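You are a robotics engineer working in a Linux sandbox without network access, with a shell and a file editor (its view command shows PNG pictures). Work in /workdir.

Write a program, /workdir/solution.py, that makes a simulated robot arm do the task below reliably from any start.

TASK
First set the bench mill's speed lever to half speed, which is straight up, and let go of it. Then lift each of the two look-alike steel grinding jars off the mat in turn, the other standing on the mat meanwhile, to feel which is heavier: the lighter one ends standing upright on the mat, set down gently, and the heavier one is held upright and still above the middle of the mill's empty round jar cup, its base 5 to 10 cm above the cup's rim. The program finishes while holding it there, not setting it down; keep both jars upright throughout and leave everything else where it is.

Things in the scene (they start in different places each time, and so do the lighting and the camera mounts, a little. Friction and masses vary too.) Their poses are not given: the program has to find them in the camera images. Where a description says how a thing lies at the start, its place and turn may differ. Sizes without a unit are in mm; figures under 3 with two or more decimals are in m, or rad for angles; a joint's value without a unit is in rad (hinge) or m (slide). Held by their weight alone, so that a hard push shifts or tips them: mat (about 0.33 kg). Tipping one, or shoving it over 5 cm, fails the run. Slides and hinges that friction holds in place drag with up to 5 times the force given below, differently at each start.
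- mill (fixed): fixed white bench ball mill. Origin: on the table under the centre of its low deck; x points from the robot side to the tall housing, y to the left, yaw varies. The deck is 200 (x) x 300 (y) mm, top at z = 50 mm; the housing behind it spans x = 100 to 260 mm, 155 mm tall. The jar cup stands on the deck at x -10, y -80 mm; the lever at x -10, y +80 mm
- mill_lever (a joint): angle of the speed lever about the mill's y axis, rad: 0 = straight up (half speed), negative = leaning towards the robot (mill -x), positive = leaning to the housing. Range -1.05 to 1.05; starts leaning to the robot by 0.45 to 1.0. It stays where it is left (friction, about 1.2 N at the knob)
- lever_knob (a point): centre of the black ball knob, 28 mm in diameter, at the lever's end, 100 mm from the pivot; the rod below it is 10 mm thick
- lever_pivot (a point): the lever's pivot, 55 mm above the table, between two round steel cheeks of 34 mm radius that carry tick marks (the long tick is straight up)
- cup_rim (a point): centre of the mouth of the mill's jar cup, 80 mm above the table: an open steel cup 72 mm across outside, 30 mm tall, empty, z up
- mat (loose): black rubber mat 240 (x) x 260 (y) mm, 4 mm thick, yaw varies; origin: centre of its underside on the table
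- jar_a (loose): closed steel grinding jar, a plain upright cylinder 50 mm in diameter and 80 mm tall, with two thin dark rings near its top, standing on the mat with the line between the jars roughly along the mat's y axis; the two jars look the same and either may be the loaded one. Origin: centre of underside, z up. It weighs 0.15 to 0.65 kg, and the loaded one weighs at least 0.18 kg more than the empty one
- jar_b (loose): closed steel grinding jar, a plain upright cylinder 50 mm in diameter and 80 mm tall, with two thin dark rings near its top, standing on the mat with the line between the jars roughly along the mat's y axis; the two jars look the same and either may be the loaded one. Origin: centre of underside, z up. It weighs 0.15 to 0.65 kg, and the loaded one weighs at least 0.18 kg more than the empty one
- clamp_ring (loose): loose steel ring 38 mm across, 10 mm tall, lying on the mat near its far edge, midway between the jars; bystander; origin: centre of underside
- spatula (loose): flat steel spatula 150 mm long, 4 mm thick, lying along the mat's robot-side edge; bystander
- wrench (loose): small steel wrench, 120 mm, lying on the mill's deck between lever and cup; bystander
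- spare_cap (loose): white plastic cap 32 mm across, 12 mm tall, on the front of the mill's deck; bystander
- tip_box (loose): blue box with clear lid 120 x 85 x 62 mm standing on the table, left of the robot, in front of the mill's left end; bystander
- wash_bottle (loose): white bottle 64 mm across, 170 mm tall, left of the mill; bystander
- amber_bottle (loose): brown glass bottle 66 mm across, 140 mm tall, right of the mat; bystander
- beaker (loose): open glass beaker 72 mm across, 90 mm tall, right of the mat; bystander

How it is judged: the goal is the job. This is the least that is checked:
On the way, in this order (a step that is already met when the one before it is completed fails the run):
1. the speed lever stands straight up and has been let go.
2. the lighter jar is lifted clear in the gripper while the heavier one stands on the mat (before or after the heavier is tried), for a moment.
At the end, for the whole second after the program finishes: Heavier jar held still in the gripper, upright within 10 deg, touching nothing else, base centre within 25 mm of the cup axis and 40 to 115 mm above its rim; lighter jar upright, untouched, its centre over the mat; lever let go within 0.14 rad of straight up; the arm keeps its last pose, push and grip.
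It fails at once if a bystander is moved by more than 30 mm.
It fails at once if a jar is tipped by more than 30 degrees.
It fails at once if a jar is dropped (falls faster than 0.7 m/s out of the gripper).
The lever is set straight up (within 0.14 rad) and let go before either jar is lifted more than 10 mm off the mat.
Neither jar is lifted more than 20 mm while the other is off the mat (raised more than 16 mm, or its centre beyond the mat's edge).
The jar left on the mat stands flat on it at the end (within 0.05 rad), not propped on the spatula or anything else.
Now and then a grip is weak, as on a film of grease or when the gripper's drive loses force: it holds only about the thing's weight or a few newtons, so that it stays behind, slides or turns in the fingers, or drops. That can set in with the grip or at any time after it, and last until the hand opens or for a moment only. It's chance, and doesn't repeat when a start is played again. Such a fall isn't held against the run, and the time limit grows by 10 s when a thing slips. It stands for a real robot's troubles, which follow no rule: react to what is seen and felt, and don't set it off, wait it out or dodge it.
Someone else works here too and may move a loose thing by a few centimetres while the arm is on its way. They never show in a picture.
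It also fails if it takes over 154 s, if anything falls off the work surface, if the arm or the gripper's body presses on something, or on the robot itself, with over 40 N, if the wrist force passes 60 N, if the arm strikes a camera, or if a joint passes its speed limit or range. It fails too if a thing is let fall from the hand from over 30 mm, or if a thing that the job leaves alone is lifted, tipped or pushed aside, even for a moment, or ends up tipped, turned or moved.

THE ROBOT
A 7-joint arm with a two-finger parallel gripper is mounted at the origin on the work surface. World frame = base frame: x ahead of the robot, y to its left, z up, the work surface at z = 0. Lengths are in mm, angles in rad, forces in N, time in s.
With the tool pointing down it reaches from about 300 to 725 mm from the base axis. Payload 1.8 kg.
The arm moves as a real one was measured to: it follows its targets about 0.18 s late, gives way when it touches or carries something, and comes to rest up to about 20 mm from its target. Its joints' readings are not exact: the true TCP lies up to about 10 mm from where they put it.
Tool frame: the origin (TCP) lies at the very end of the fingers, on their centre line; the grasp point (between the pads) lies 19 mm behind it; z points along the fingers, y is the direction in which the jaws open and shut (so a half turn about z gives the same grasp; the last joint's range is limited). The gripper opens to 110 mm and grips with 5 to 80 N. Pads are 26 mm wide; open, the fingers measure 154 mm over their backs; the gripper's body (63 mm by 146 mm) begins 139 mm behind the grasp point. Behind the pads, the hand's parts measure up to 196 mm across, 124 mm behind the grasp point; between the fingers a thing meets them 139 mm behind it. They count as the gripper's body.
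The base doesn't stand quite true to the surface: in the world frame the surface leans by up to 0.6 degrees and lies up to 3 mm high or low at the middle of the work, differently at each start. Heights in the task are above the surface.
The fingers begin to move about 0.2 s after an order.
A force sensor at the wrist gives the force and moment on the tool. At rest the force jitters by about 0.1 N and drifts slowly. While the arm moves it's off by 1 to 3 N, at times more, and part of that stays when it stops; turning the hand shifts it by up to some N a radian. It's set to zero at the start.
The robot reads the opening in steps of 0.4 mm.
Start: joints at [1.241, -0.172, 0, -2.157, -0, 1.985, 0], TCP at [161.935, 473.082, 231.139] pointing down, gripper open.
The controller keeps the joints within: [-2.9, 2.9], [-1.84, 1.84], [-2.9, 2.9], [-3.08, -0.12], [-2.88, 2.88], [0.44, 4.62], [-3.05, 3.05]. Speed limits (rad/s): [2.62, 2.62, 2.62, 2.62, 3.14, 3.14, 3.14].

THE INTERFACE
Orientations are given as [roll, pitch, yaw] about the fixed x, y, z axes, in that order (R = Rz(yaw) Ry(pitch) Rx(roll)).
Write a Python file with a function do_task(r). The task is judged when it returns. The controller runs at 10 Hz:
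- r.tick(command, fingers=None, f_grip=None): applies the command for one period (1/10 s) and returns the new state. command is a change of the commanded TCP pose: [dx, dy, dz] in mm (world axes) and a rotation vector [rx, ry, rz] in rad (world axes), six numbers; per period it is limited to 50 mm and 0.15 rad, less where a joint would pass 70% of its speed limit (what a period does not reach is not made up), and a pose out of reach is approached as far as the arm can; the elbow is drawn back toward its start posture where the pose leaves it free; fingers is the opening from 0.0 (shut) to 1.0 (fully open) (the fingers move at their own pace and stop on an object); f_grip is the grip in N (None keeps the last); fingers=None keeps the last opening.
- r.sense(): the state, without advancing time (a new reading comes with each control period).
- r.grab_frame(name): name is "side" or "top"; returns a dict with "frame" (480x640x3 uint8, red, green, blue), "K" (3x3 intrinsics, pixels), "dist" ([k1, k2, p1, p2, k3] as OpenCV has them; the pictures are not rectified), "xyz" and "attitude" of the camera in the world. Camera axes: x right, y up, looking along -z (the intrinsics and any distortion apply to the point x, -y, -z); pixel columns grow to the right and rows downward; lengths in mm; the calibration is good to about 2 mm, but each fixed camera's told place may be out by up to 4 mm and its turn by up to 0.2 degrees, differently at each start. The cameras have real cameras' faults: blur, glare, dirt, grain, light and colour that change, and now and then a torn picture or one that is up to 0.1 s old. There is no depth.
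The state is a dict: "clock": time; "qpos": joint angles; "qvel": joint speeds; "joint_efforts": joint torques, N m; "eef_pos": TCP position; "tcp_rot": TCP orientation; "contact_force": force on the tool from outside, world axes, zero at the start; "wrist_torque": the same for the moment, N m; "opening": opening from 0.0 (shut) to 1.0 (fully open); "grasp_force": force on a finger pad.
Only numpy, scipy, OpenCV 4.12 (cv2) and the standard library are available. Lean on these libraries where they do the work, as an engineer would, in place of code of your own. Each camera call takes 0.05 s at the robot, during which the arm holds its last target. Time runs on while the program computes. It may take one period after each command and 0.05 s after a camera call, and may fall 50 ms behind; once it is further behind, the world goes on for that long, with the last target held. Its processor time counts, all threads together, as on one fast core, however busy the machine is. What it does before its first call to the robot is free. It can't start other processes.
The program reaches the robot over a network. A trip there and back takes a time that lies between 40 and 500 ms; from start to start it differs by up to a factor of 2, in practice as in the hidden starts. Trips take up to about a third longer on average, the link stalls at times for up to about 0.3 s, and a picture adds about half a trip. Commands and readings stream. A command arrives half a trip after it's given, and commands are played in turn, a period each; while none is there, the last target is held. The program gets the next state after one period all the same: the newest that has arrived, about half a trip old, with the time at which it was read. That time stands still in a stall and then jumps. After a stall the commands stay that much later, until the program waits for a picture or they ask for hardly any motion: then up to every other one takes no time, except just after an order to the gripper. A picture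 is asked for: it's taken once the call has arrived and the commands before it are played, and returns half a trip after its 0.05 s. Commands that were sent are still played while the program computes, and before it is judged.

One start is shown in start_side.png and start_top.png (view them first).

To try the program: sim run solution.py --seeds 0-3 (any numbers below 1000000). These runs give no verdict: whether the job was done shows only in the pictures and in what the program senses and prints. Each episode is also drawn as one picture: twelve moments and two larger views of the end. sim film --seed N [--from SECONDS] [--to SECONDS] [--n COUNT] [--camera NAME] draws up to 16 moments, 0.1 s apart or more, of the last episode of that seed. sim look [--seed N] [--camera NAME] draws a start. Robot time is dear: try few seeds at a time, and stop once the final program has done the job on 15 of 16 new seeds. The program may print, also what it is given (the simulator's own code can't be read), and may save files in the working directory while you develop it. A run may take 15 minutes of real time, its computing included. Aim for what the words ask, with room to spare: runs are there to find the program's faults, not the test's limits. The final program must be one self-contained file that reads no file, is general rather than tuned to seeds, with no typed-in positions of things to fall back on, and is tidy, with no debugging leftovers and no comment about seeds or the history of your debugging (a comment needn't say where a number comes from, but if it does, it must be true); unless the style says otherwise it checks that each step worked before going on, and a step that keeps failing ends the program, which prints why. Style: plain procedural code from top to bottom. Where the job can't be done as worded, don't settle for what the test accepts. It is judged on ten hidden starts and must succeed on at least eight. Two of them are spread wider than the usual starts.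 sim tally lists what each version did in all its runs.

View /workdir/start_side.png

View /workdir/start_top.png

```bash
cd /workdir; ls -la; sim --help; sim run --help; sim look --help; sim film --help; nproc; python3 -c "import cv2,scipy,numpy;print(cv2.__version__,scipy.__version__,numpy.__version__)"; python3 -c "import matplotlib"
```

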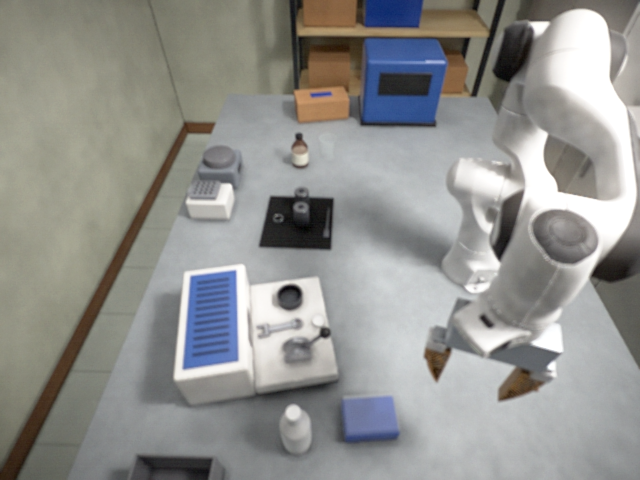

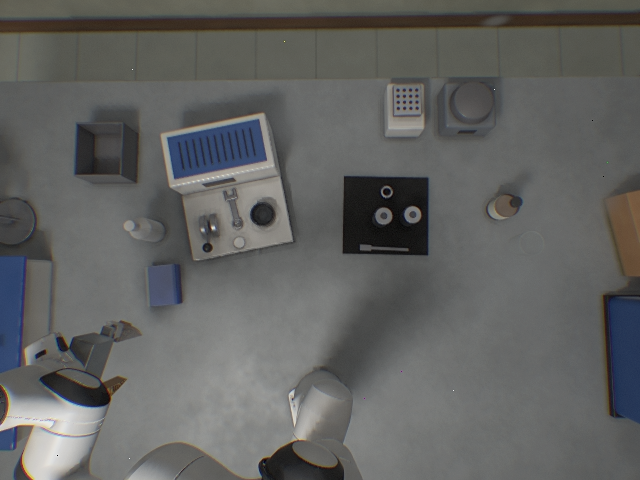

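```text
total 720
drwxr-xr-x  3 agent agent   4096 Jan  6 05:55 .
drwxr-xr-x 23 root  root    4096 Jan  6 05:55 ..
drwxr-xr-x  2 agent agent   4096 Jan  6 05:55 pics
-rw-r--r--  1 agent agent 367972 Jan  1  1970 start_side.png
-rw-r--r--  1 agent agent 355308 Jan  1  1970 start_top.png
usage: sim [-h] {run,look,film,tally} ...

positional arguments:
  {run,look,film,tally}

options:
  -h, --help            show this help message and exit
usage: sim run [-h] [--seeds SEEDS] [--film] program

positional arguments:
  program

options:
  -h, --help     show this help message and exit
  --seeds SEEDS
  --film
usage: sim look [-h] [--seed SEED] [--camera CAMERA]

options:
  -h, --help       show this help message and exit
  --seed SEED
  --camera CAMERA
usage: sim film [-h] [--seed SEED] [--from START] [--to STOP] [--n N]
                [--camera CAMERA]

options:
  -h, --help       show this help message and exit
  --seed SEED
  --from START
  --to STOP
  --n N
  --camera CAMERA
4
4.12.0 1.16.1 2.3.5
Traceback (most recent call last):
  File "<string>", line 1, in <module>
    import matplotlib
ModuleNotFoundError: No module named 'matplotlib'
```

```bash
cd /workdir; mkdir -p d; cat > cap.py <<'E'
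import pickle,time,numpy as np
def do_task(r):
    out={'s':r.sense(),'f':[]}
    print(out['s'])
    for i in range(3):
        for n in('top','side'):
            f=r.grab_frame(n); out['f'].append((n,f))
            if i==0: print(n,{k:v for k,v in f.items() if k!='frame'})
            print(r.sense()['clock'])
    pickle.dump(out,open('d/cap_%d.pkl'%int(time.time()*1000),'wb'))
E
time sim run cap.py --seeds 0-1; ls d pics; sim look --seed 2; sim tally
```

```text
seed 0: ran (5.36 s)
  peaks (forces smoothed over 0.04 s; joint_speed as a share of its limit): {'wrist_N': 0.04, 'joint_speed': 0.0}
  printed:
    {'clock': 0.0, 'qpos': array([ 1.24099902e+00, -1.68766411e-01,  2.51068758e-06, -2.15617248e+00,
            4.20514158e-07,  1.98541494e+00,  2.17761901e-06]), 'qvel': array([-1.61030326e-03, -2.97164043e-04, -1.38350393e-03,  3.32749361e-04,
            7.96138890e-04,  2.40488102e-03,  4.05013496e-05]), 'joint_efforts': array([ -0.06488815, -27.51932294,  -0.21847036,  25.22111469,
             0.73831284,   2.64035861,  -0.04693518]), 'eef_pos': array([161.95563258, 473.14569748, 229.94624927]), 'tcp_rot': array([3.14159261e+00, 1.99112966e-03, 1.24099914e+00]), 'contact_force': array([0., 0., 0.]), 'wrist_torque': array([-0.00350954, -0.0022701 , -0.00527891]), 'grasp_force': 0.0, 'opening': 1.0002533936651583}
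    top {'K': array([[413.16666667,   0.        , 319.5       ],
           [  0.        , 413.16666667, 239.5       ],
           [  0.        ,   0.        ,   1.        ]]), 'dist': array([-0.,  0.,  0.,  0.,  0.]), 'xyz': array([ 361.08782115,  -18.81533138, 1246.13473949]), 'attitude': array([ 0.090046  ,  0.00332164, -1.57672283])}
    0.4667
    side {'K': array([[387.2,   0. , 323.5],
           [  0. , 387.2, 238.7],
           [  0. ,   0. ,   1. ]]), 'dist': array([0., 0., 0., 0., 0.]), 'xyz': array([430.84284364, 769.36183827, 949.36118001]), 'attitude': array([ 0.75171975, -0.01359877, -3.08273033])}
    1.1583
    1.8167
    2.5
    3.1667
    3.8583
seed 1: ran (5.43 s)
  peaks (forces smoothed over 0.04 s; joint_speed as a share of its limit): {'wrist_N': 0.05, 'joint_speed': 0.0}
  printed:
    {'clock': 0.0, 'qpos': array([ 1.24100043e+00, -1.68746704e-01,  4.70224736e-07, -2.15617179e+00,
            6.64637224e-07,  1.98542873e+00, -6.45849434e-07]), 'qvel': array([-0.00129646, -0.00044576,  0.00185066,  0.00099807,  0.00097969,
            0.00125789,  0.00089516]), 'joint_efforts': array([ -0.22282542, -27.262739  ,  -0.39984294,  25.2913644 ,
             0.74200279,   2.67115331,  -0.0473991 ]), 'eef_pos': array([161.95681171, 473.14854098, 229.93792546]), 'tcp_rot': array([-3.14159212e+00,  1.99635137e-03,  1.24100127e+00]), 'contact_force': array([0., 0., 0.]), 'wrist_torque': array([ 0.00520928, -0.01191858,  0.00352623]), 'grasp_force': 0.0, 'opening': 1.0002533936651583}
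    top {'K': array([[413.16666667,   0.        , 319.5       ],
           [  0.        , 413.16666667, 239.5       ],
           [  0.        ,   0.        ,   1.        ]]), 'dist': array([-0.,  0.,  0.,  0.,  0.]), 'xyz': array([ 355.44870015,   -1.68549802, 1267.56231504]), 'attitude': array([ 9.04493763e-02, -4.80041725e-04, -1.59130942e+00])}
    0.4583
    side {'K': array([[387.2,   0. , 323.5],
           [  0. , 387.2, 238.7],
           [  0. ,   0. ,   1. ]]), 'dist': array([0., 0., 0., 0., 0.]), 'xyz': array([437.76203861, 790.03453731, 957.24282553]), 'attitude': array([ 0.75083097,  0.00709334, -3.1174024 ])}
    1.1667
    1.8417
    2.5333
    3.225
    3.9083
2 run
d:
cap_1799214993698.pkl
cap_1799214994001.pkl

pics:
picture: /workdir/pics/look_1.png
version 1, cap.py: 2 runs, on seeds 0-1; peak wrist force 0 N, highest fall 0 mm, largest shift of a thing to be left alone 0 mm
The program as it stands hasn't run.

real	0m11.495s
user	0m0.038s
sys	0m0.015s
```

```bash
cd /workdir; for s in 3 4 5 6 7 8 9 10; do sim look --seed $s --camera top; done; ls pics; python3 -c "
import cv2,glob
for f in sorted(glob.glob('pics/*')): print(f,cv2.imread(f).shape)"
```

View /workdir/pics/look_1.png

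```text
picture: /workdir/pics/look_2.png
picture: /workdir/pics/look_3.png
picture: /workdir/pics/look_4.png
picture: /workdir/pics/look_5.png
picture: /workdir/pics/look_6.png
picture: /workdir/pics/look_7.png
picture: /workdir/pics/look_8.png
picture: /workdir/pics/look_9.png
look_1.png
look_2.png
look_3.png
look_4.png
look_5.png
look_6.png
look_7.png
look_8.png
look_9.png
pics/look_1.png (480, 640, 3)
pics/look_2.png (480, 640, 3)
pics/look_3.png (480, 640, 3)
pics/look_4.png (480, 640, 3)
pics/look_5.png (480, 640, 3)
pics/look_6.png (480, 640, 3)
pics/look_7.png (480, 640, 3)
pics/look_8.png (480, 640, 3)
pics/look_9.png (480, 640, 3)
```

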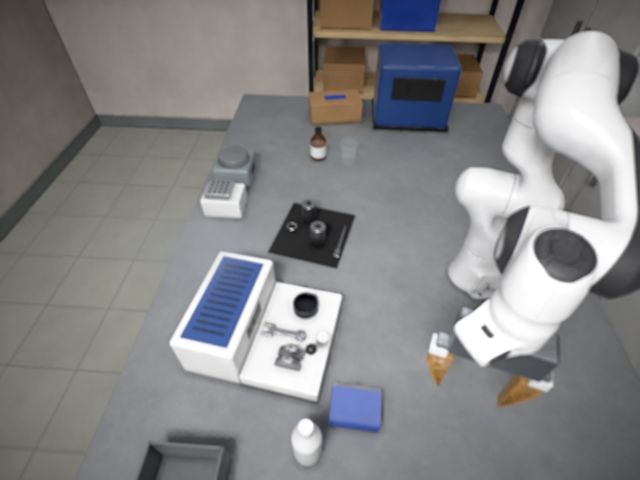

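```bash
cd /workdir; python3 -c "
import cv2,glob,numpy as np,pickle
ims=[cv2.imread('pics/look_%d.png'%i)[60:360,100:560] for i in range(2,10)]
ims=[cv2.resize(i,None,fx=1.6,fy=1.6,interpolation=cv2.INTER_CUBIC) for i in ims]
cv2.imwrite('m.png',np.vstack([np.hstack(ims[i:i+2]) for i in range(0,8,2)]))
o=[]
for f in sorted(glob.glob('d/cap*')):
    d=pickle.load(open(f,'rb'))
    t=d['f'][0][1]['frame'][100:290,140:480];s=d['f'][1][1]['frame'][170:420,160:400]
    o.append(np.hstack([cv2.resize(t,(1340,750),interpolation=cv2.INTER_CUBIC),cv2.resize(s,(720,750),interpolation=cv2.INTER_CUBIC)]))
cv2.imwrite('m2.png',np.vstack(o)[...,::-1])
"
```

View /workdir/m.png

View /workdir/m2.png

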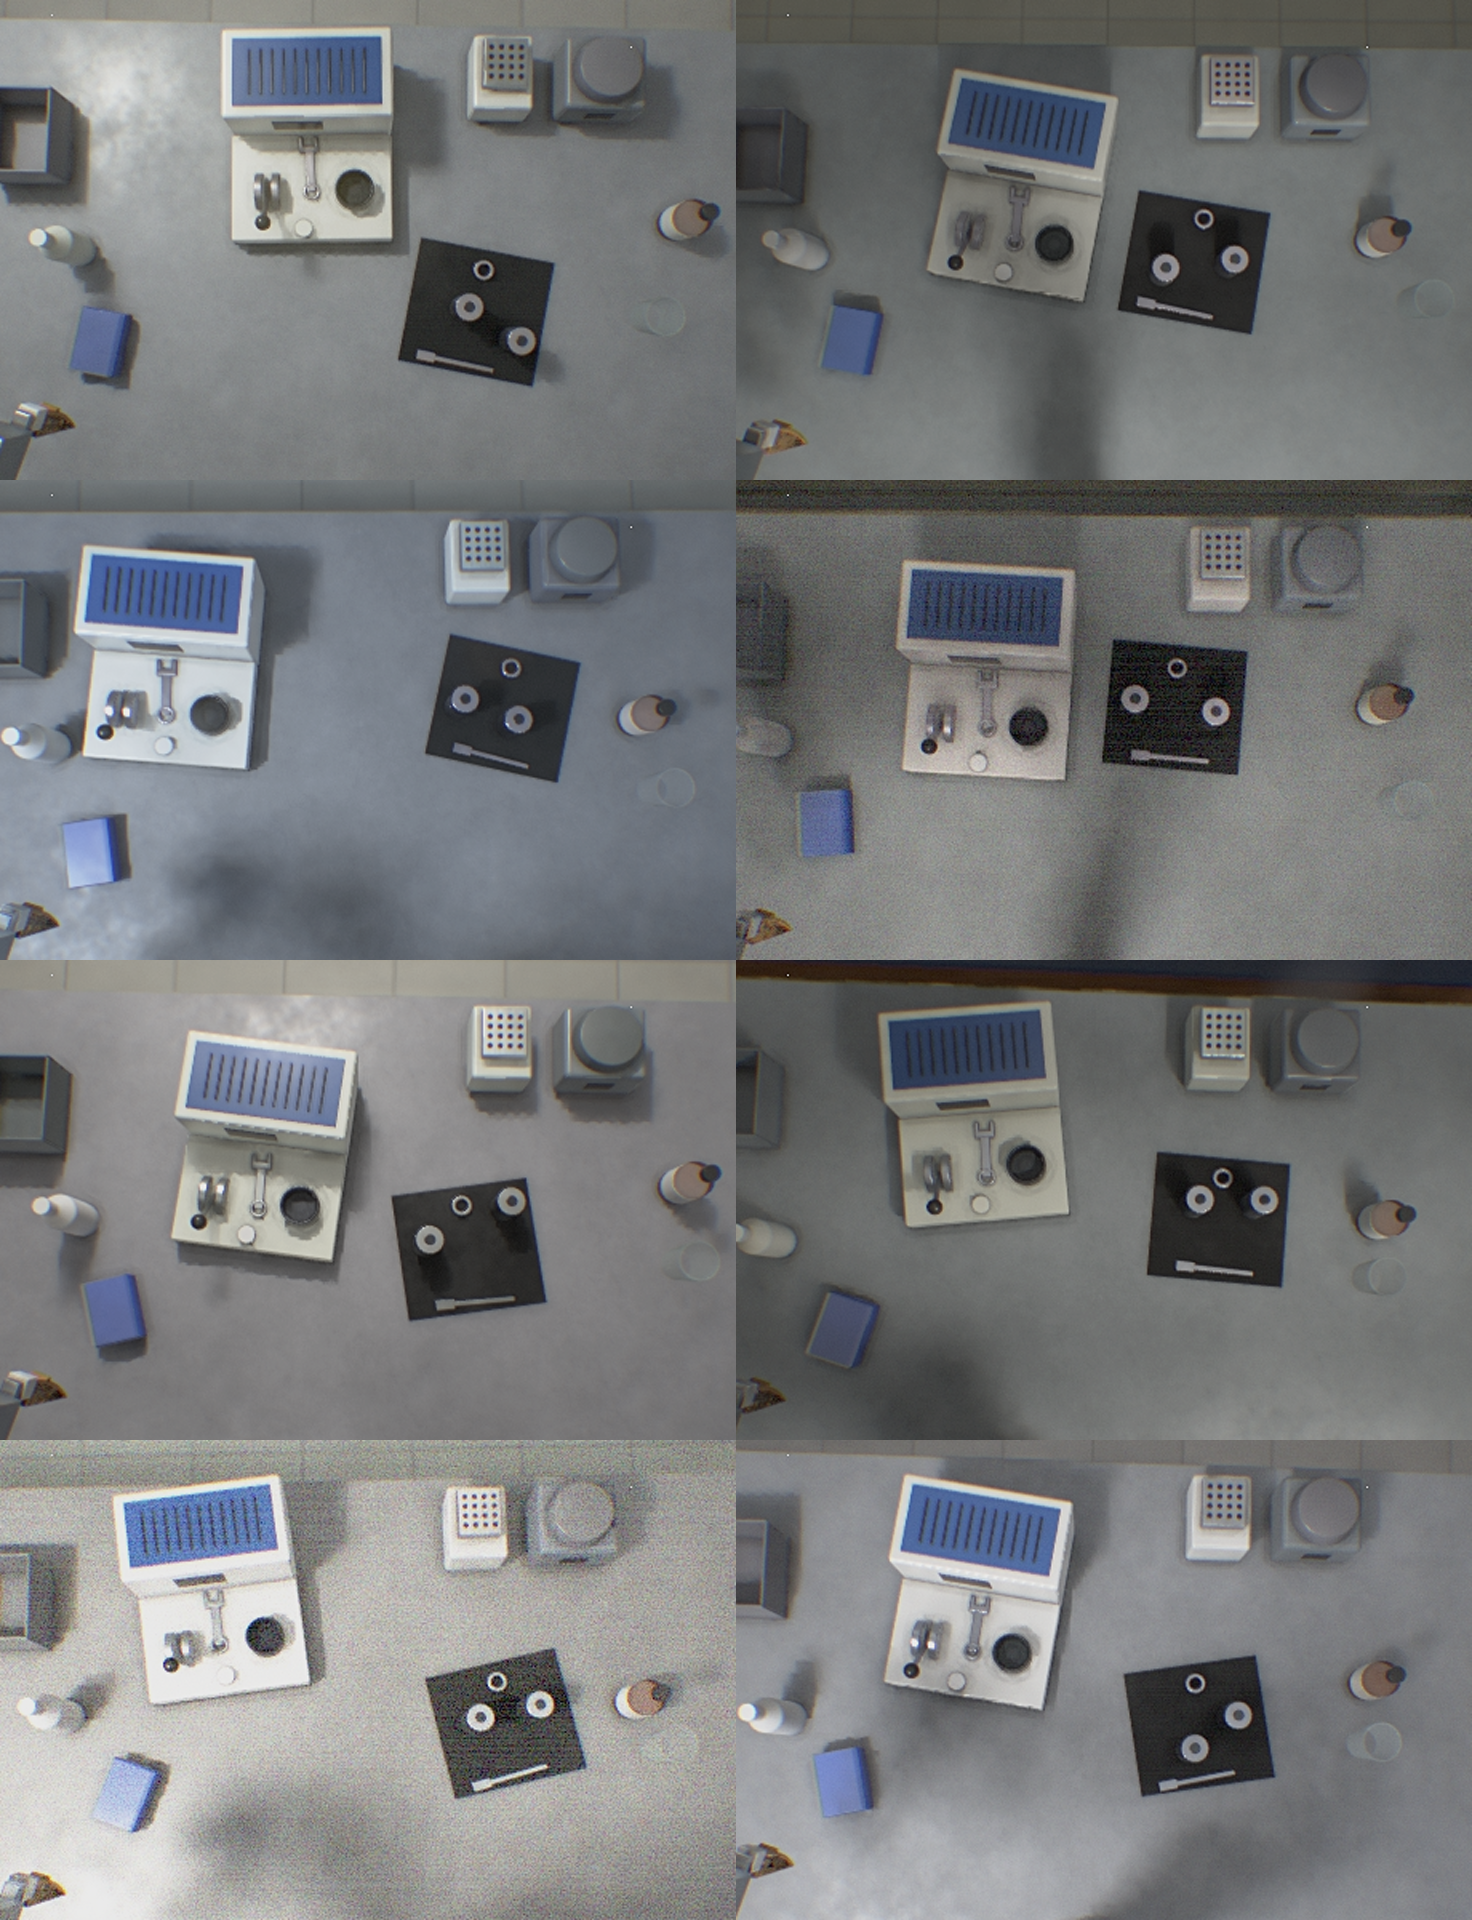

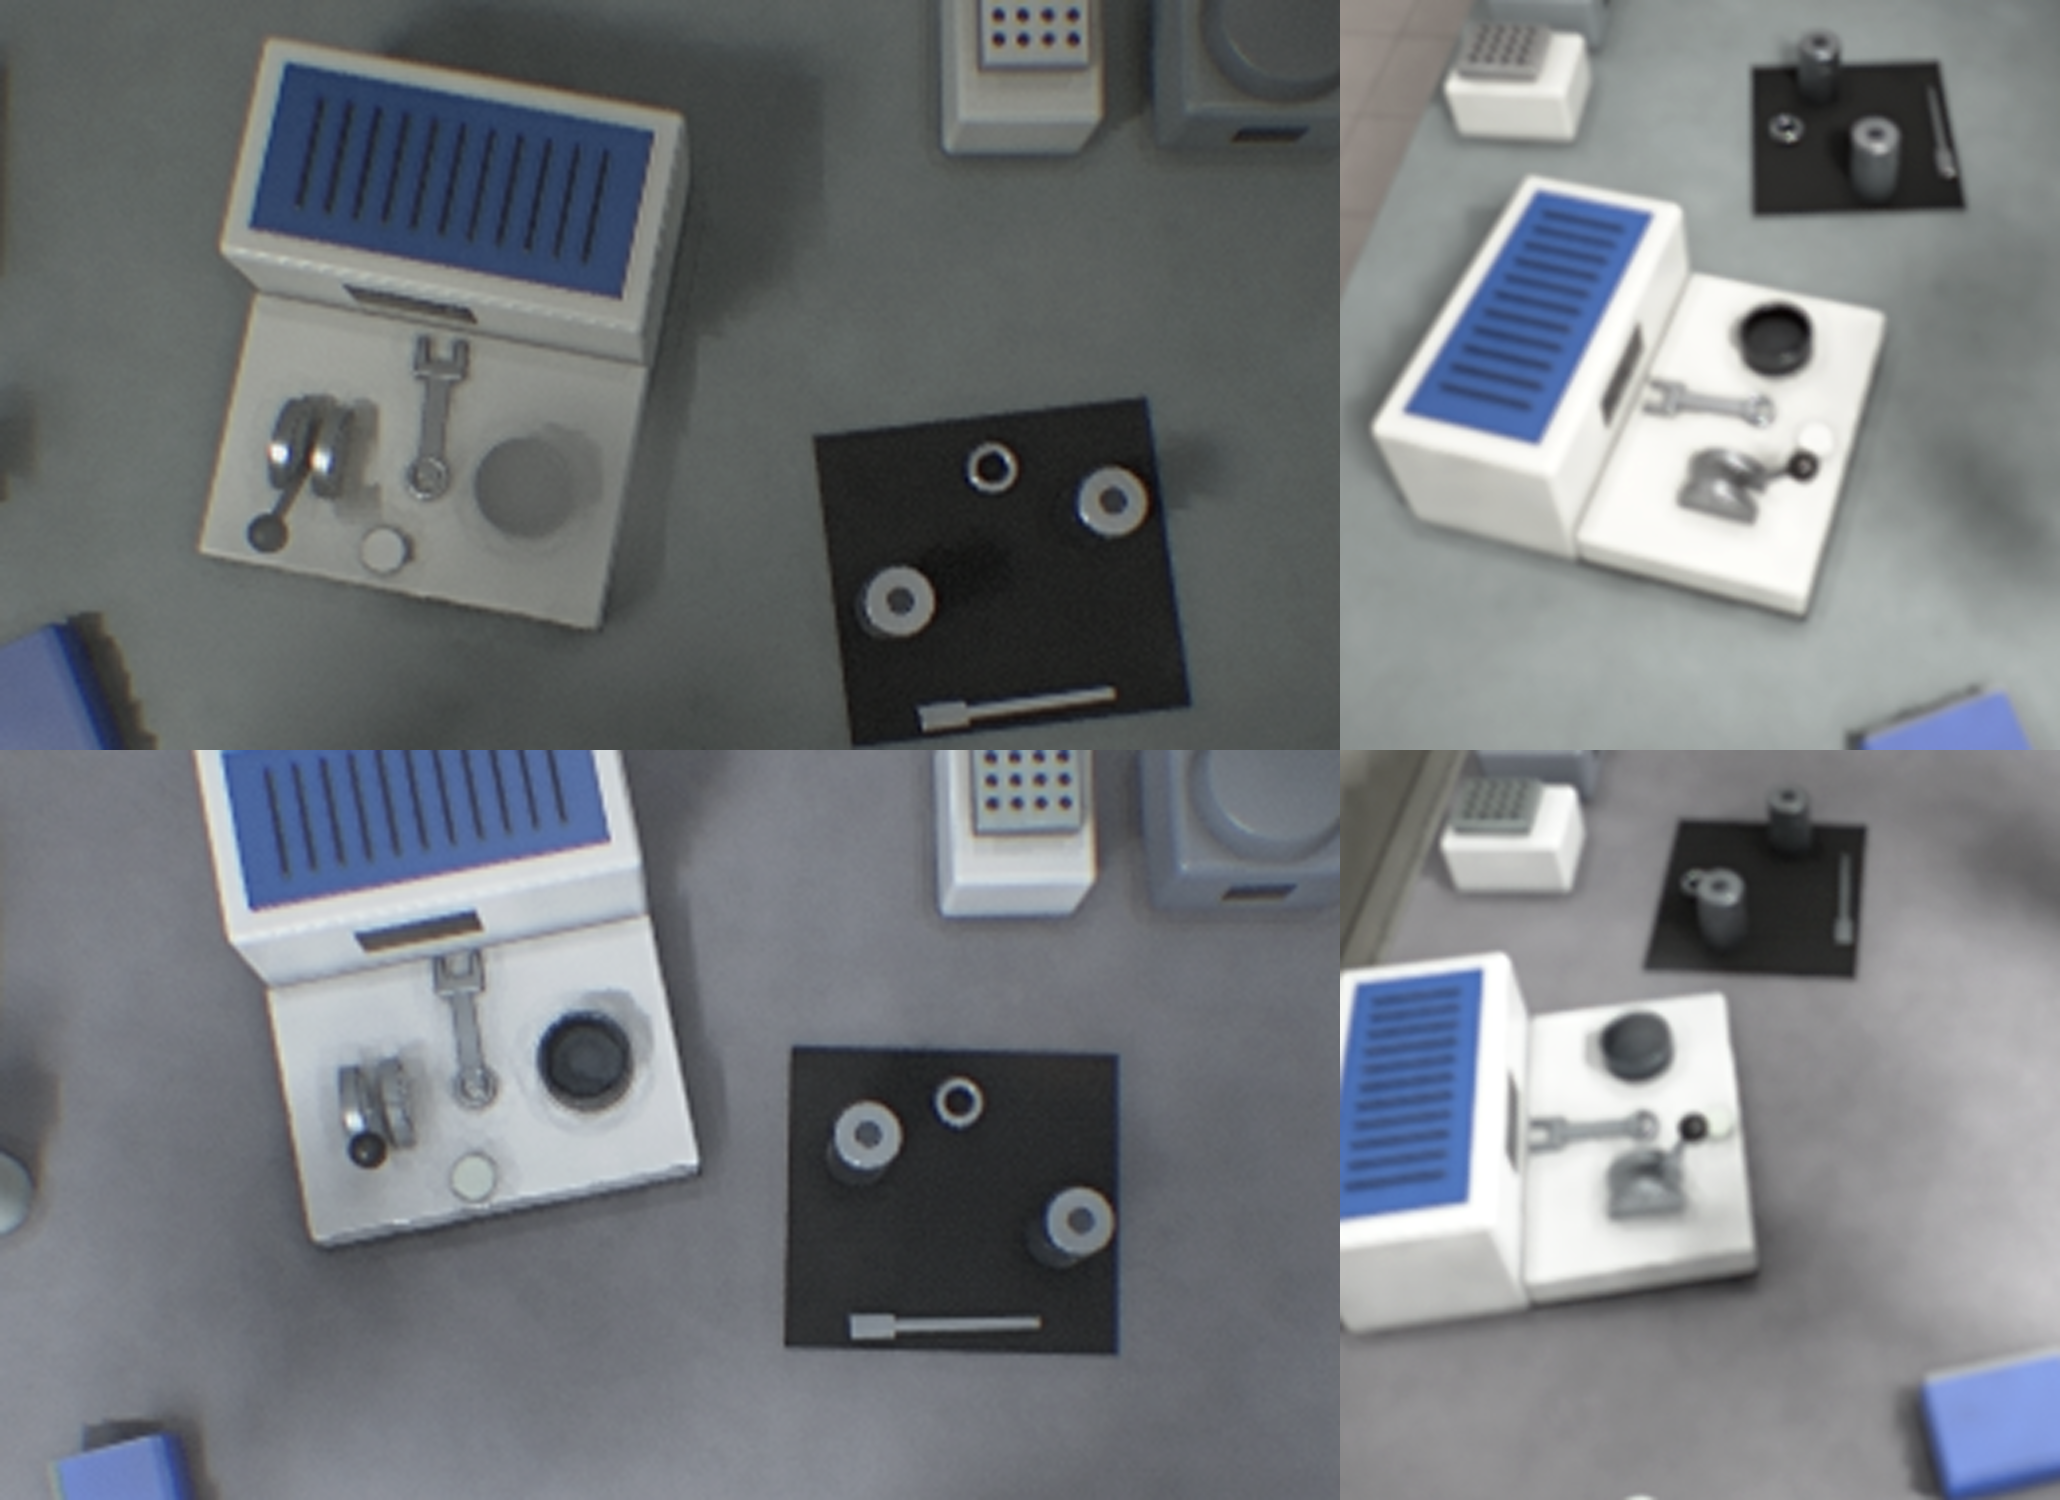

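```bash
cd /workdir; cat > v0.py <<'E'
import pickle,glob,cv2,numpy as np
from scipy.spatial.transform import Rotation as Rot
def project(f,P):
    P=np.asarray(P,float);R=Rot.from_euler('xyz',f['attitude']).as_matrix()
    c=(P.reshape(-1,3)-f['xyz'])@R*[1,-1,-1]
    return (c[:,:2]/c[:,2:]*[f['K'][0,0],f['K'][1,1]]+f['K'][:2,2]).reshape(P.shape[:-1]+(2,))
def rect(f,z,x0,x1,y0,y1,s=1.):
    X,Y=np.meshgrid(np.arange(x0,x1,s),np.arange(y0,y1,s),indexing='ij')
    uv=project(f,np.dstack([X,Y,0*X+z])).astype('f4')
    return cv2.remap(f['frame'],uv[...,0],uv[...,1],cv2.INTER_CUBIC)
if __name__=='__main__':
  o=[]
  for fn in sorted(glob.glob('d/cap*')):
    d=pickle.load(open(fn,'rb'));row=[]
    for n,f in d['f'][:2]:
        im=rect(f,156,350,900,-50,500);row.append(im)
        g=im.astype(float);b=(g[...,2]-g[...,0])/(g.sum(2)+20)
        m=(b>.1).astype('u1');cs,_=cv2.findContours(m,0,1);c=max(cs,key=cv2.contourArea);print(n,cv2.minAreaRect(c))
    row.append(rect(d['f'][0][1],84,300,850,-450,100))
    o.append(np.hstack(row))
  cv2.imwrite('m.png',np.vstack(o)[...,::-1])
E
python3 v0.py
```

View /workdir/m.png

```text
top ((210.28846740722656, 368.5577087402344), (260.4422302246094, 119.04249572753906), 11.309932708740234)
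side ((211.84365844726562, 360.3073425292969), (253.92236328125, 115.38533020019531), 11.261170387268066)
top ((247.00390625, 470.4163818359375), (118.9395980834961, 259.0644226074219), 79.790771484375)
side ((248.0194854736328, 472.336669921875), (115.26288604736328, 254.0430450439453), 79.77313995361328)
```

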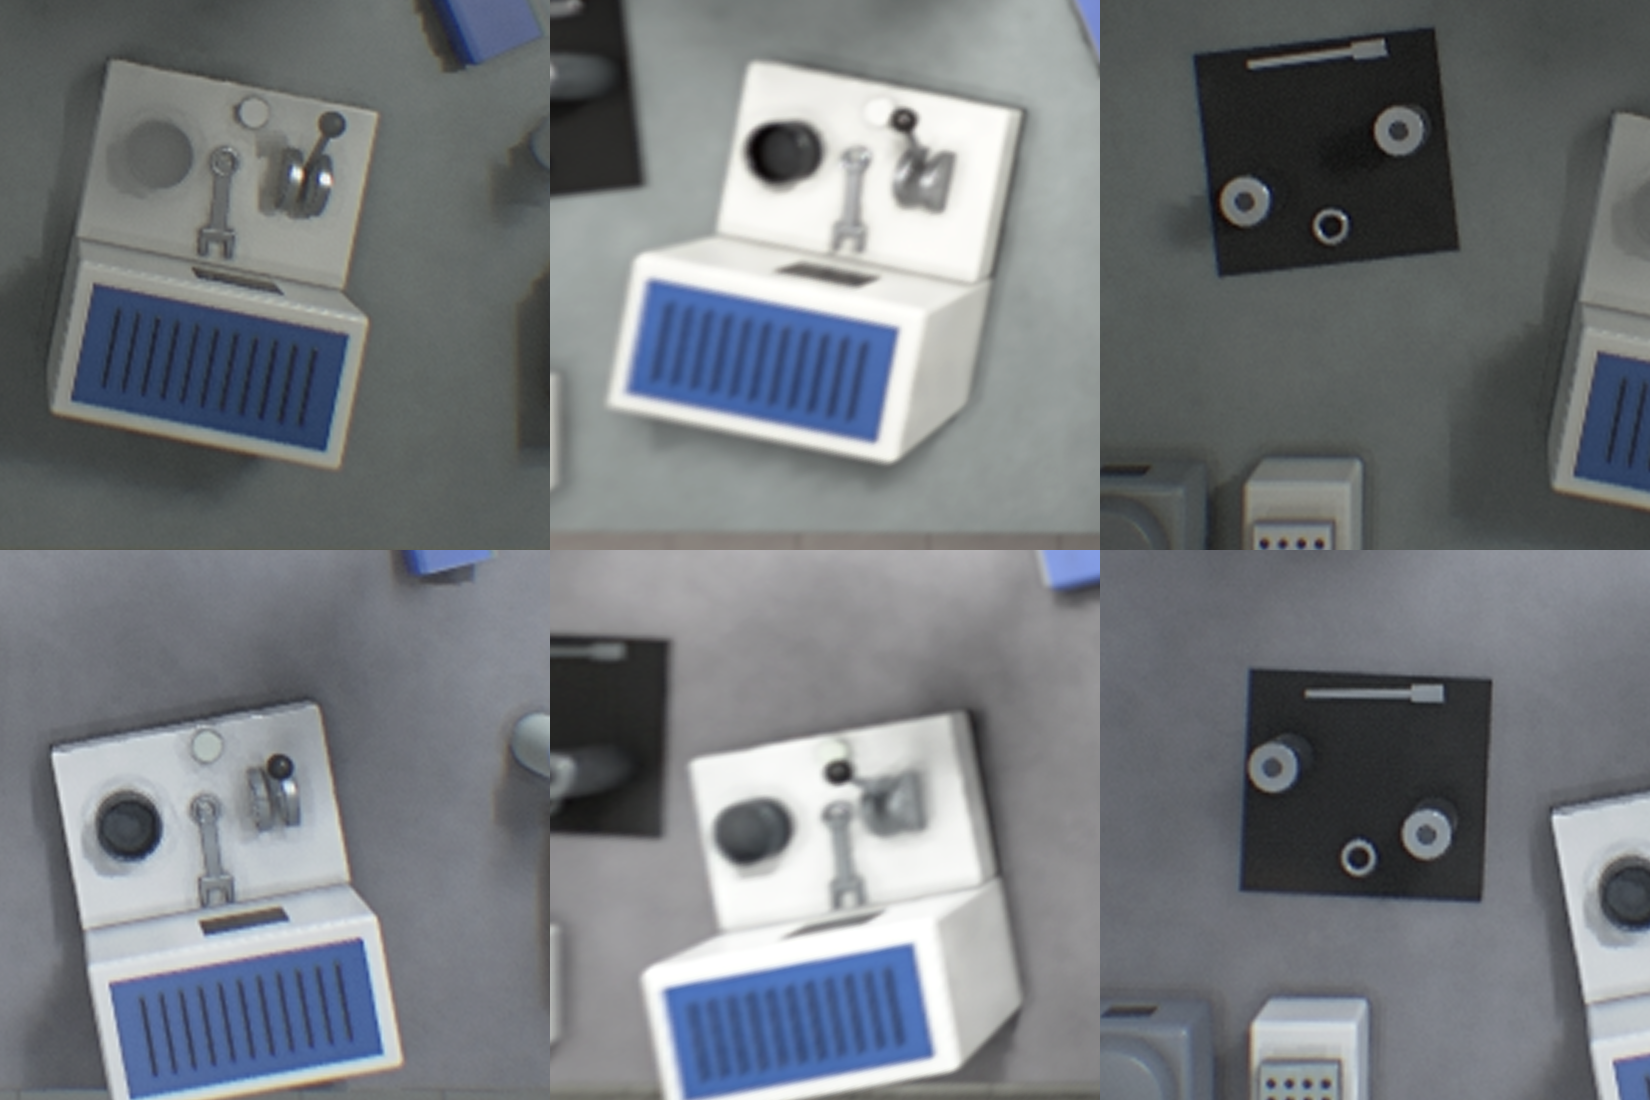

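```bash
cd /workdir; cat > lib.py <<'E'
import cv2,numpy as np,pickle,time
from scipy.spatial.transform import Rotation as Rot
cv2.setNumThreads(1)
def project(f,P):
    P=np.asarray(P,float);R=Rot.from_euler('xyz',f['attitude']).as_matrix()
    c=(P.reshape(-1,3)-f['xyz'])@R*[1,-1,-1]
    return (c[:,:2]/c[:,2:]*[f['K'][0,0],f['K'][1,1]]+f['K'][:2,2]).reshape(P.shape[:-1]+(2,))
def rect(f,z,x0,x1,y0,y1,s=1.):
    X,Y=np.meshgrid(np.arange(x0,x1,s),np.arange(y0,y1,s),indexing='ij')
    uv=project(f,np.dstack([X,Y,0*X+z])).astype('f4')
    return cv2.remap(f['frame'],uv[...,0],uv[...,1],cv2.INTER_CUBIC).astype('f4')
def mill(f):
    g=cv2.GaussianBlur(rect(f,156,350,950,-200,600,2),(0,0),1);b=(g[...,2]-g[...,0])/(g.sum(2)+20)
    cs,_=cv2.findContours((b>.12).astype('u1'),0,1);c=max(cs,key=cv2.contourArea);(v,u),(w,h),a=cv2.minAreaRect(c)
    yaw=-np.radians((a+45)%90-45)
    return np.array([350+2*u-180*np.cos(yaw),-200+2*v-180*np.sin(yaw),yaw])
def mp(m,p): return Rot.from_euler('z',m[2]).apply(p)+[m[0],m[1],0]
def knob(m,a): return mp(m,[-10+100*np.sin(a),80,55+100*np.cos(a)])
def lever(f,m):
    g=f['frame'][...,1].astype('f4');sc=[];A=np.arange(-1.05,.5,.01)
    yy,xx=np.mgrid[-10:11,-10:11];d=np.hypot(xx,yy)
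    for a in A:
        p=knob(m,a);r=14*f['K'][0,0]/np.linalg.norm(p-f['xyz']);w=cv2.getRectSubPix(g,(21,21),tuple(project(f,p)))
        sc.append(w[(d>r)&(d<r+2.5)].mean()/w[d<r].mean())
    return A[np.argmax(sc)]
def jars(f):
    g=rect(f,84,250,800,-550,150,2)[...,1];yy,xx=np.mgrid[-16:17,-16:17];d=2*np.hypot(xx,yy)
    t=cv2.GaussianBlur(((d<25)*1.-.6*(d<9)).astype('f4'),(0,0),1);s=cv2.matchTemplate(g,t,cv2.TM_CCOEFF_NORMED);o=[]
    for i in range(2):
        _,v,_,(c,r)=cv2.minMaxLoc(s);o.append(np.array([250+2*(r+16),-550+2*(c+16)],float));cv2.circle(s,(c,r),20,-1,-1);print('jar',o[-1],v)
    return o
E
cat lib.py > e1.py; cat >> e1.py <<'E'
def do_task(r):
    L=[];F=[];C=dict(p=np.array([161.935,473.082,231.139]),yaw=1.241,tag='')
    def tick(d=(0,0,0),dy=0,fi=None,fg=None):
        s=r.tick([*d,0,0,dy],fi,fg);C['p']=C['p']+d;C['yaw']+=dy;L.append(dict(s,cmd=C['p'].copy(),cyaw=C['yaw'],tag=C['tag']));return s
    def wait(n,**k):
        for i in range(n): s=tick(**k)
        return s
    def mv(p,yaw=None,v=200):
        d=np.array(p)-C['p'];dy=0 if yaw is None else yaw-C['yaw'];n=int(max(3,1.5*np.linalg.norm(d)/v*10,abs(dy)*15))
        u=np.linspace(0,1,n+1);u=np.diff(3*u*u-2*u**3)
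        for w in u: tick(d*w,dy*w)
    def go(p,yaw=None,v=200):
        mv(p,yaw,v)
        for i in range(2):
            s=wait(8);e=p-s['eef_pos'];print(C['tag'],'err',e.round(1),(s['tcp_rot']).round(3));mv(C['p']+e)
        s=wait(8);print(' ->',(p-s['eef_pos']).round(1))
    def pic(n):
        f=r.grab_frame(n);F.append((C['tag'],n,f,r.sense()));return f
    t=pic('top');sd=pic('side');m=mill(t);ms=mill(sd);a=lever(sd,ms);print(m,ms,a,lever(t,m));J=jars(t)
    k=knob(m,a);C['tag']='hoverk';go(np.array([k[0],k[1],200]),m[2]);pic('top');pic('side')
    C['tag']='atk';go(k-[0,0,12]);pic('side')
    C['tag']='closek';wait(15,fi=0,fg=15);pic('side');s=r.sense();print(s['opening']*110,s['contact_force'])
    C['tag']='arc';off=C['p']-k
    for b in np.linspace(a,0,25): tick(knob(m,b)+off-C['p'])
    s=wait(8);print(knob(m,0)-s['eef_pos'],s['contact_force']);pic('side');C['tag']='rel';wait(12,fi=.7);mv(C['p']+[0,0,70]);print(lever(pic('side'),ms))
    dj=J[0]-J[1];yaw=(np.arctan2(dj[1],dj[0]))%np.pi
    wait(1,fi=1)
    for i,j in enumerate(J):
        C['tag']='hover%d'%i;go(np.array([*j,135]),yaw);pic('top');pic('side')
        C['tag']='at%d'%i;go(np.array([*j,36]),v=100);pic('side')
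        C['tag']='close%d'%i;wait(20,fi=0,fg=30);pic('side')
        for q in range(2):
            C['tag']='lift%d'%i;mv(C['p']+[0,0,45],v=60);wait(15)
            if q==0:pic('side')
            C['tag']='down%d'%i;mv(C['p']-[0,0,45],v=40);wait(10)
        C['tag']='open%d'%i;wait(15,fi=1)
        C['tag']='up%d'%i;mv(C['p']+[0,0,45],v=60);wait(15);mv(C['p']+[0,0,60])
    pickle.dump((L,F,m,ms,J),open('d/e1_%d.pkl'%int(time.time()*1000),'wb'))
E
sim run e1.py --seeds 0-1; ls pics d
```

```text
seed 0: ran (83.81 s, 0.05 s of it while the program computed)
  peaks (forces smoothed over 0.04 s; joint_speed as a share of its limit): {'wrist_N': 8.62, 'joint_speed': 0.41}
  printed:
    [ 5.42380092e+02  1.95723940e+02 -1.97395564e-01] [ 5.33687770e+02  1.97262453e+02 -1.97395564e-01] -0.7399999999999998 -0.8099999999999998
    jar [ 430. -152.] 0.9638378024101257
    jar [ 500. -304.] 0.9542147517204285
    hoverk err [4.4 8.  3.7] [ 3.125 -0.    -0.173]
    hoverk err [-1.9 -2.9 -0.1] [ 3.133 -0.01  -0.174]
     -> [-3.1 -1.5  0.4]
    atk err [0.8 5.2 6.4] [ 3.115  0.007 -0.181]
    atk err [-0.4 -1.3  1.9] [ 3.124e+00  1.000e-03 -1.740e-01]
     -> [-1.5 -0.7  0.3]
    24.528506787330315 [ 1.19713457 -1.79150575 -2.58130355]
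    [12.37456372  0.36621177 10.15378632] [-3.52981785 -1.64668678  0.65130458]
    -0.14999999999999925
    hover0 err [ 5.1 -1.2  1.7] [-3.118 -0.019  1.985]
    hover0 err [ 4.7  0.3 -0.2] [-3.116 -0.008  1.992]
     -> [ 2.8 -1.1  1.2]
    at0 err [6.8 0.3 1.6] [-3.112 -0.01   1.994]
    at0 err [ 4.7 -1.9  1.2] [-3.115 -0.009  1.998]
     -> [-0.8  0.6 -1.4]
    hover1 err [4.2 2.  7.1] [-3.133  0.015  1.991]
    hover1 err [-1.6 -0.7 -0.7] [-3.135  0.013  1.999]
     -> [-0.8  0.3 -0.6]
    at1 err [ 6.1 -1.1  2.7] [-3.117 -0.017  1.993]
    at1 err [ 4.  -2.9  2.1] [-3.12  -0.017  1.997]
     -> [-1.   0.5 -2.2]
seed 1: ran (83.86 s, 0.06 s of it while the program computed)
  peaks (forces smoothed over 0.04 s; joint_speed as a share of its limit): {'wrist_N': 9.2, 'joint_speed': 0.27}
  printed:
    [6.43365606e+02 1.65290501e+02 1.77875192e-01] [6.45118241e+02 1.66161264e+02 1.78092906e-01] -0.48999999999999955 -0.5299999999999996
    jar [ 584. -124.] 0.9712623357772827
    jar [ 516. -276.] 0.9186149835586548
    hoverk err [-1.5  2.8  5.2] [ 3.135 -0.017  0.2  ]
    hoverk err [ 0.1 -5.3  0.9] [-3.133 -0.014  0.197]
     -> [-1.4 -0.9  1.6]
    atk err [ 3.7 -0.4  8.3] [-3.139  0.024  0.195]
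    atk err [-2.6 -1.4  0.3] [-3.133  0.008  0.192]
     -> [-2.7 -1.3 -0.1]
    24.528506787330315 [-1.10692076 -3.0846644  -1.16411076]
    [18.90563316 12.63987863 13.93847802] [-6.32781676 -3.72843917 -0.46950633]
    -0.23999999999999932
    hover0 err [5.7 2.  0.2] [-3.122  0.018  1.137]
    hover0 err [ 3.9 -3.   1.9] [-3.122  0.012  1.144]
     -> [ 1.1 -0.6  0.7]
    at0 err [ 4.4 -0.6  2.3] [-3.119  0.009  1.14 ]
    at0 err [ 4.2 -1.4  2.4] [-3.119  0.007  1.14 ]
     -> [-0.6 -0.1 -1.2]
    hover1 err [1.2 3.8 6.5] [-3.115  0.01   1.137]
    hover1 err [-4.  -1.3  0.1] [-3.126  0.005  1.147]
     -> [ 0.  -0.1  0.6]
    at1 err [ 4.8 -2.   2.7] [-3.116e+00  2.000e-03  1.141e+00]
    at1 err [ 3.7 -2.5  2.2] [-3.118  0.     1.141]
     -> [-1.2  0.4 -1.8]
seed 0 drawn, picture: /workdir/pics/film_4_0.png
seed 1 drawn, picture: /workdir/pics/film_4_1.png
2 run
d:
cap_1799214993698.pkl
cap_1799214994001.pkl
e1_1799215305009.pkl
e1_1799215306004.pkl

pics:
film_4_0.png
film_4_1.png
look_1.png
look_2.png
look_3.png
look_4.png
look_5.png
look_6.png
look_7.png
look_8.png
look_9.png
```

View /workdir/pics/film_4_0.png

```bash
cd /workdir; cat > a1.py <<'E'
from lib import *
import glob
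np.set_printoptions(precision=2,suppress=True,linewidth=200)
o=[]
for fn in sorted(glob.glob('d/e1*')):
    L,F,m,ms,J=pickle.load(open(fn,'rb'));row=[]
    for tag,n,f,s in F:
        if tag=='' or n=='top':continue
        R=Rot.from_euler('xyz',s['tcp_rot']).as_matrix();c=project(f,s['eef_pos']).round().astype(int)
        im=cv2.resize(f['frame'][c[1]-50:c[1]+30,c[0]-40:c[0]+40],None,fx=4,fy=4,interpolation=cv2.INTER_CUBIC)
        for sg in(-1,1):
            p=(project(f,s['eef_pos']+sg*R[:,1]*55*s['opening'])-c+[40,50]+.5)*4-.5;cv2.circle(im,tuple(p.round().astype(int)),2,(0,255,0),-1)
        cv2.putText(im,tag,(3,14),0,.5,(255,0,0));row.append(im)
    o+=[np.hstack(row[:6]),np.hstack(row[6:12])]
cv2.imwrite('m.png',np.vstack(o)[...,::-1])
L=pickle.load(open(sorted(glob.glob('d/e1*'))[0],'rb'))[0]
for i,s in enumerate(L):
    if s['tag'] in('closek','arc','rel','close0','lift0','down0','open0','up0'):print(s['tag'],'%.2f'%s['clock'],s['cmd'],s['eef_pos'],s['contact_force'],s['wrist_torque'],'%.1f %.1f'%(s['opening']*110,s['grasp_force']),s['joint_efforts'][[1,3,5]])
E
python3 a1.py
```

View /workdir/m.png

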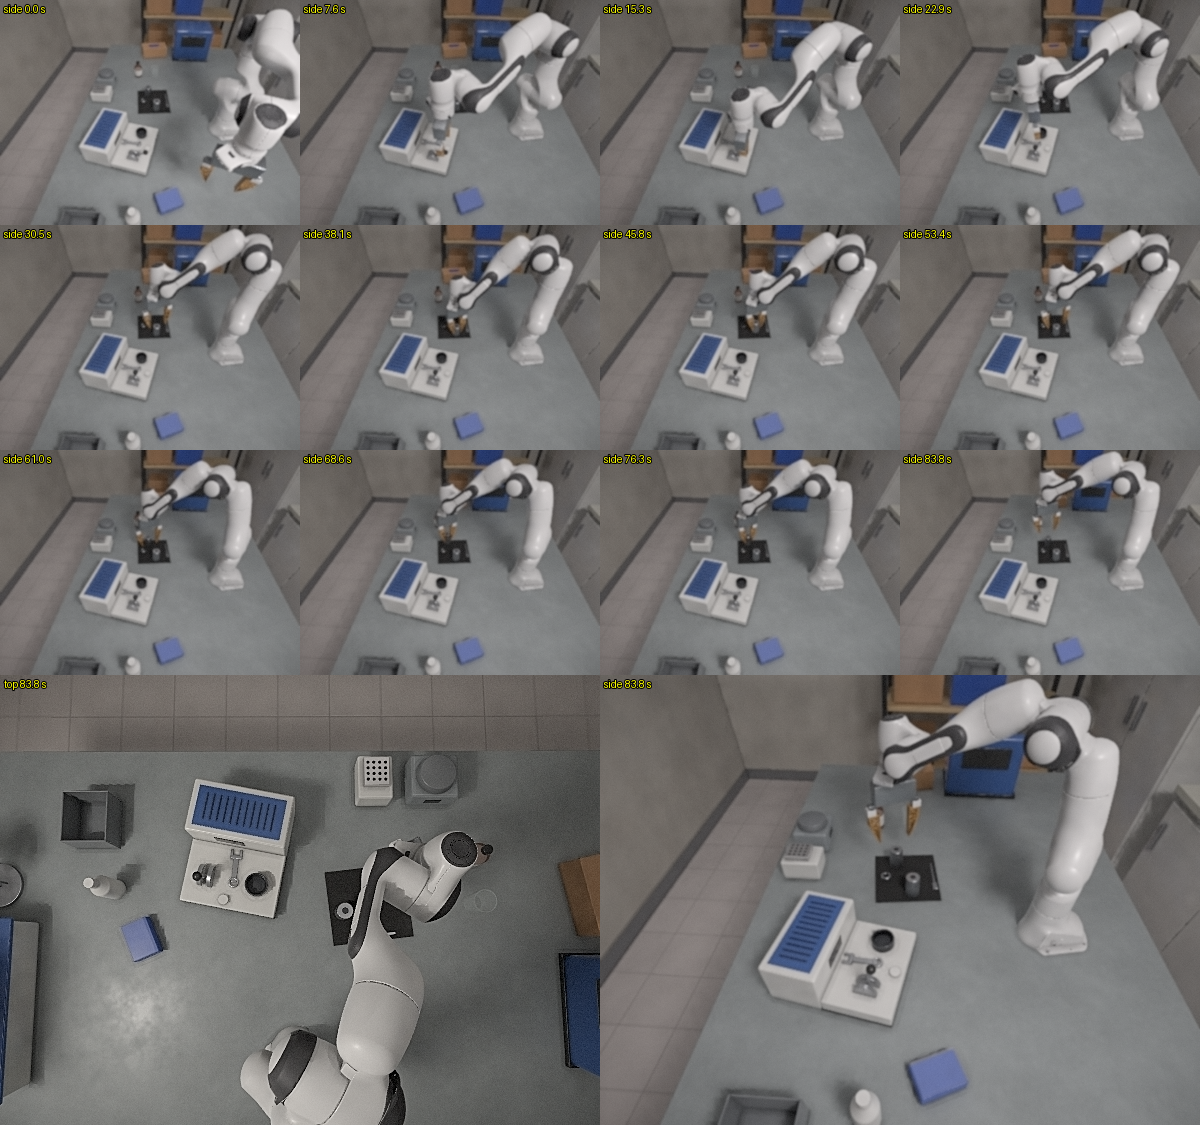

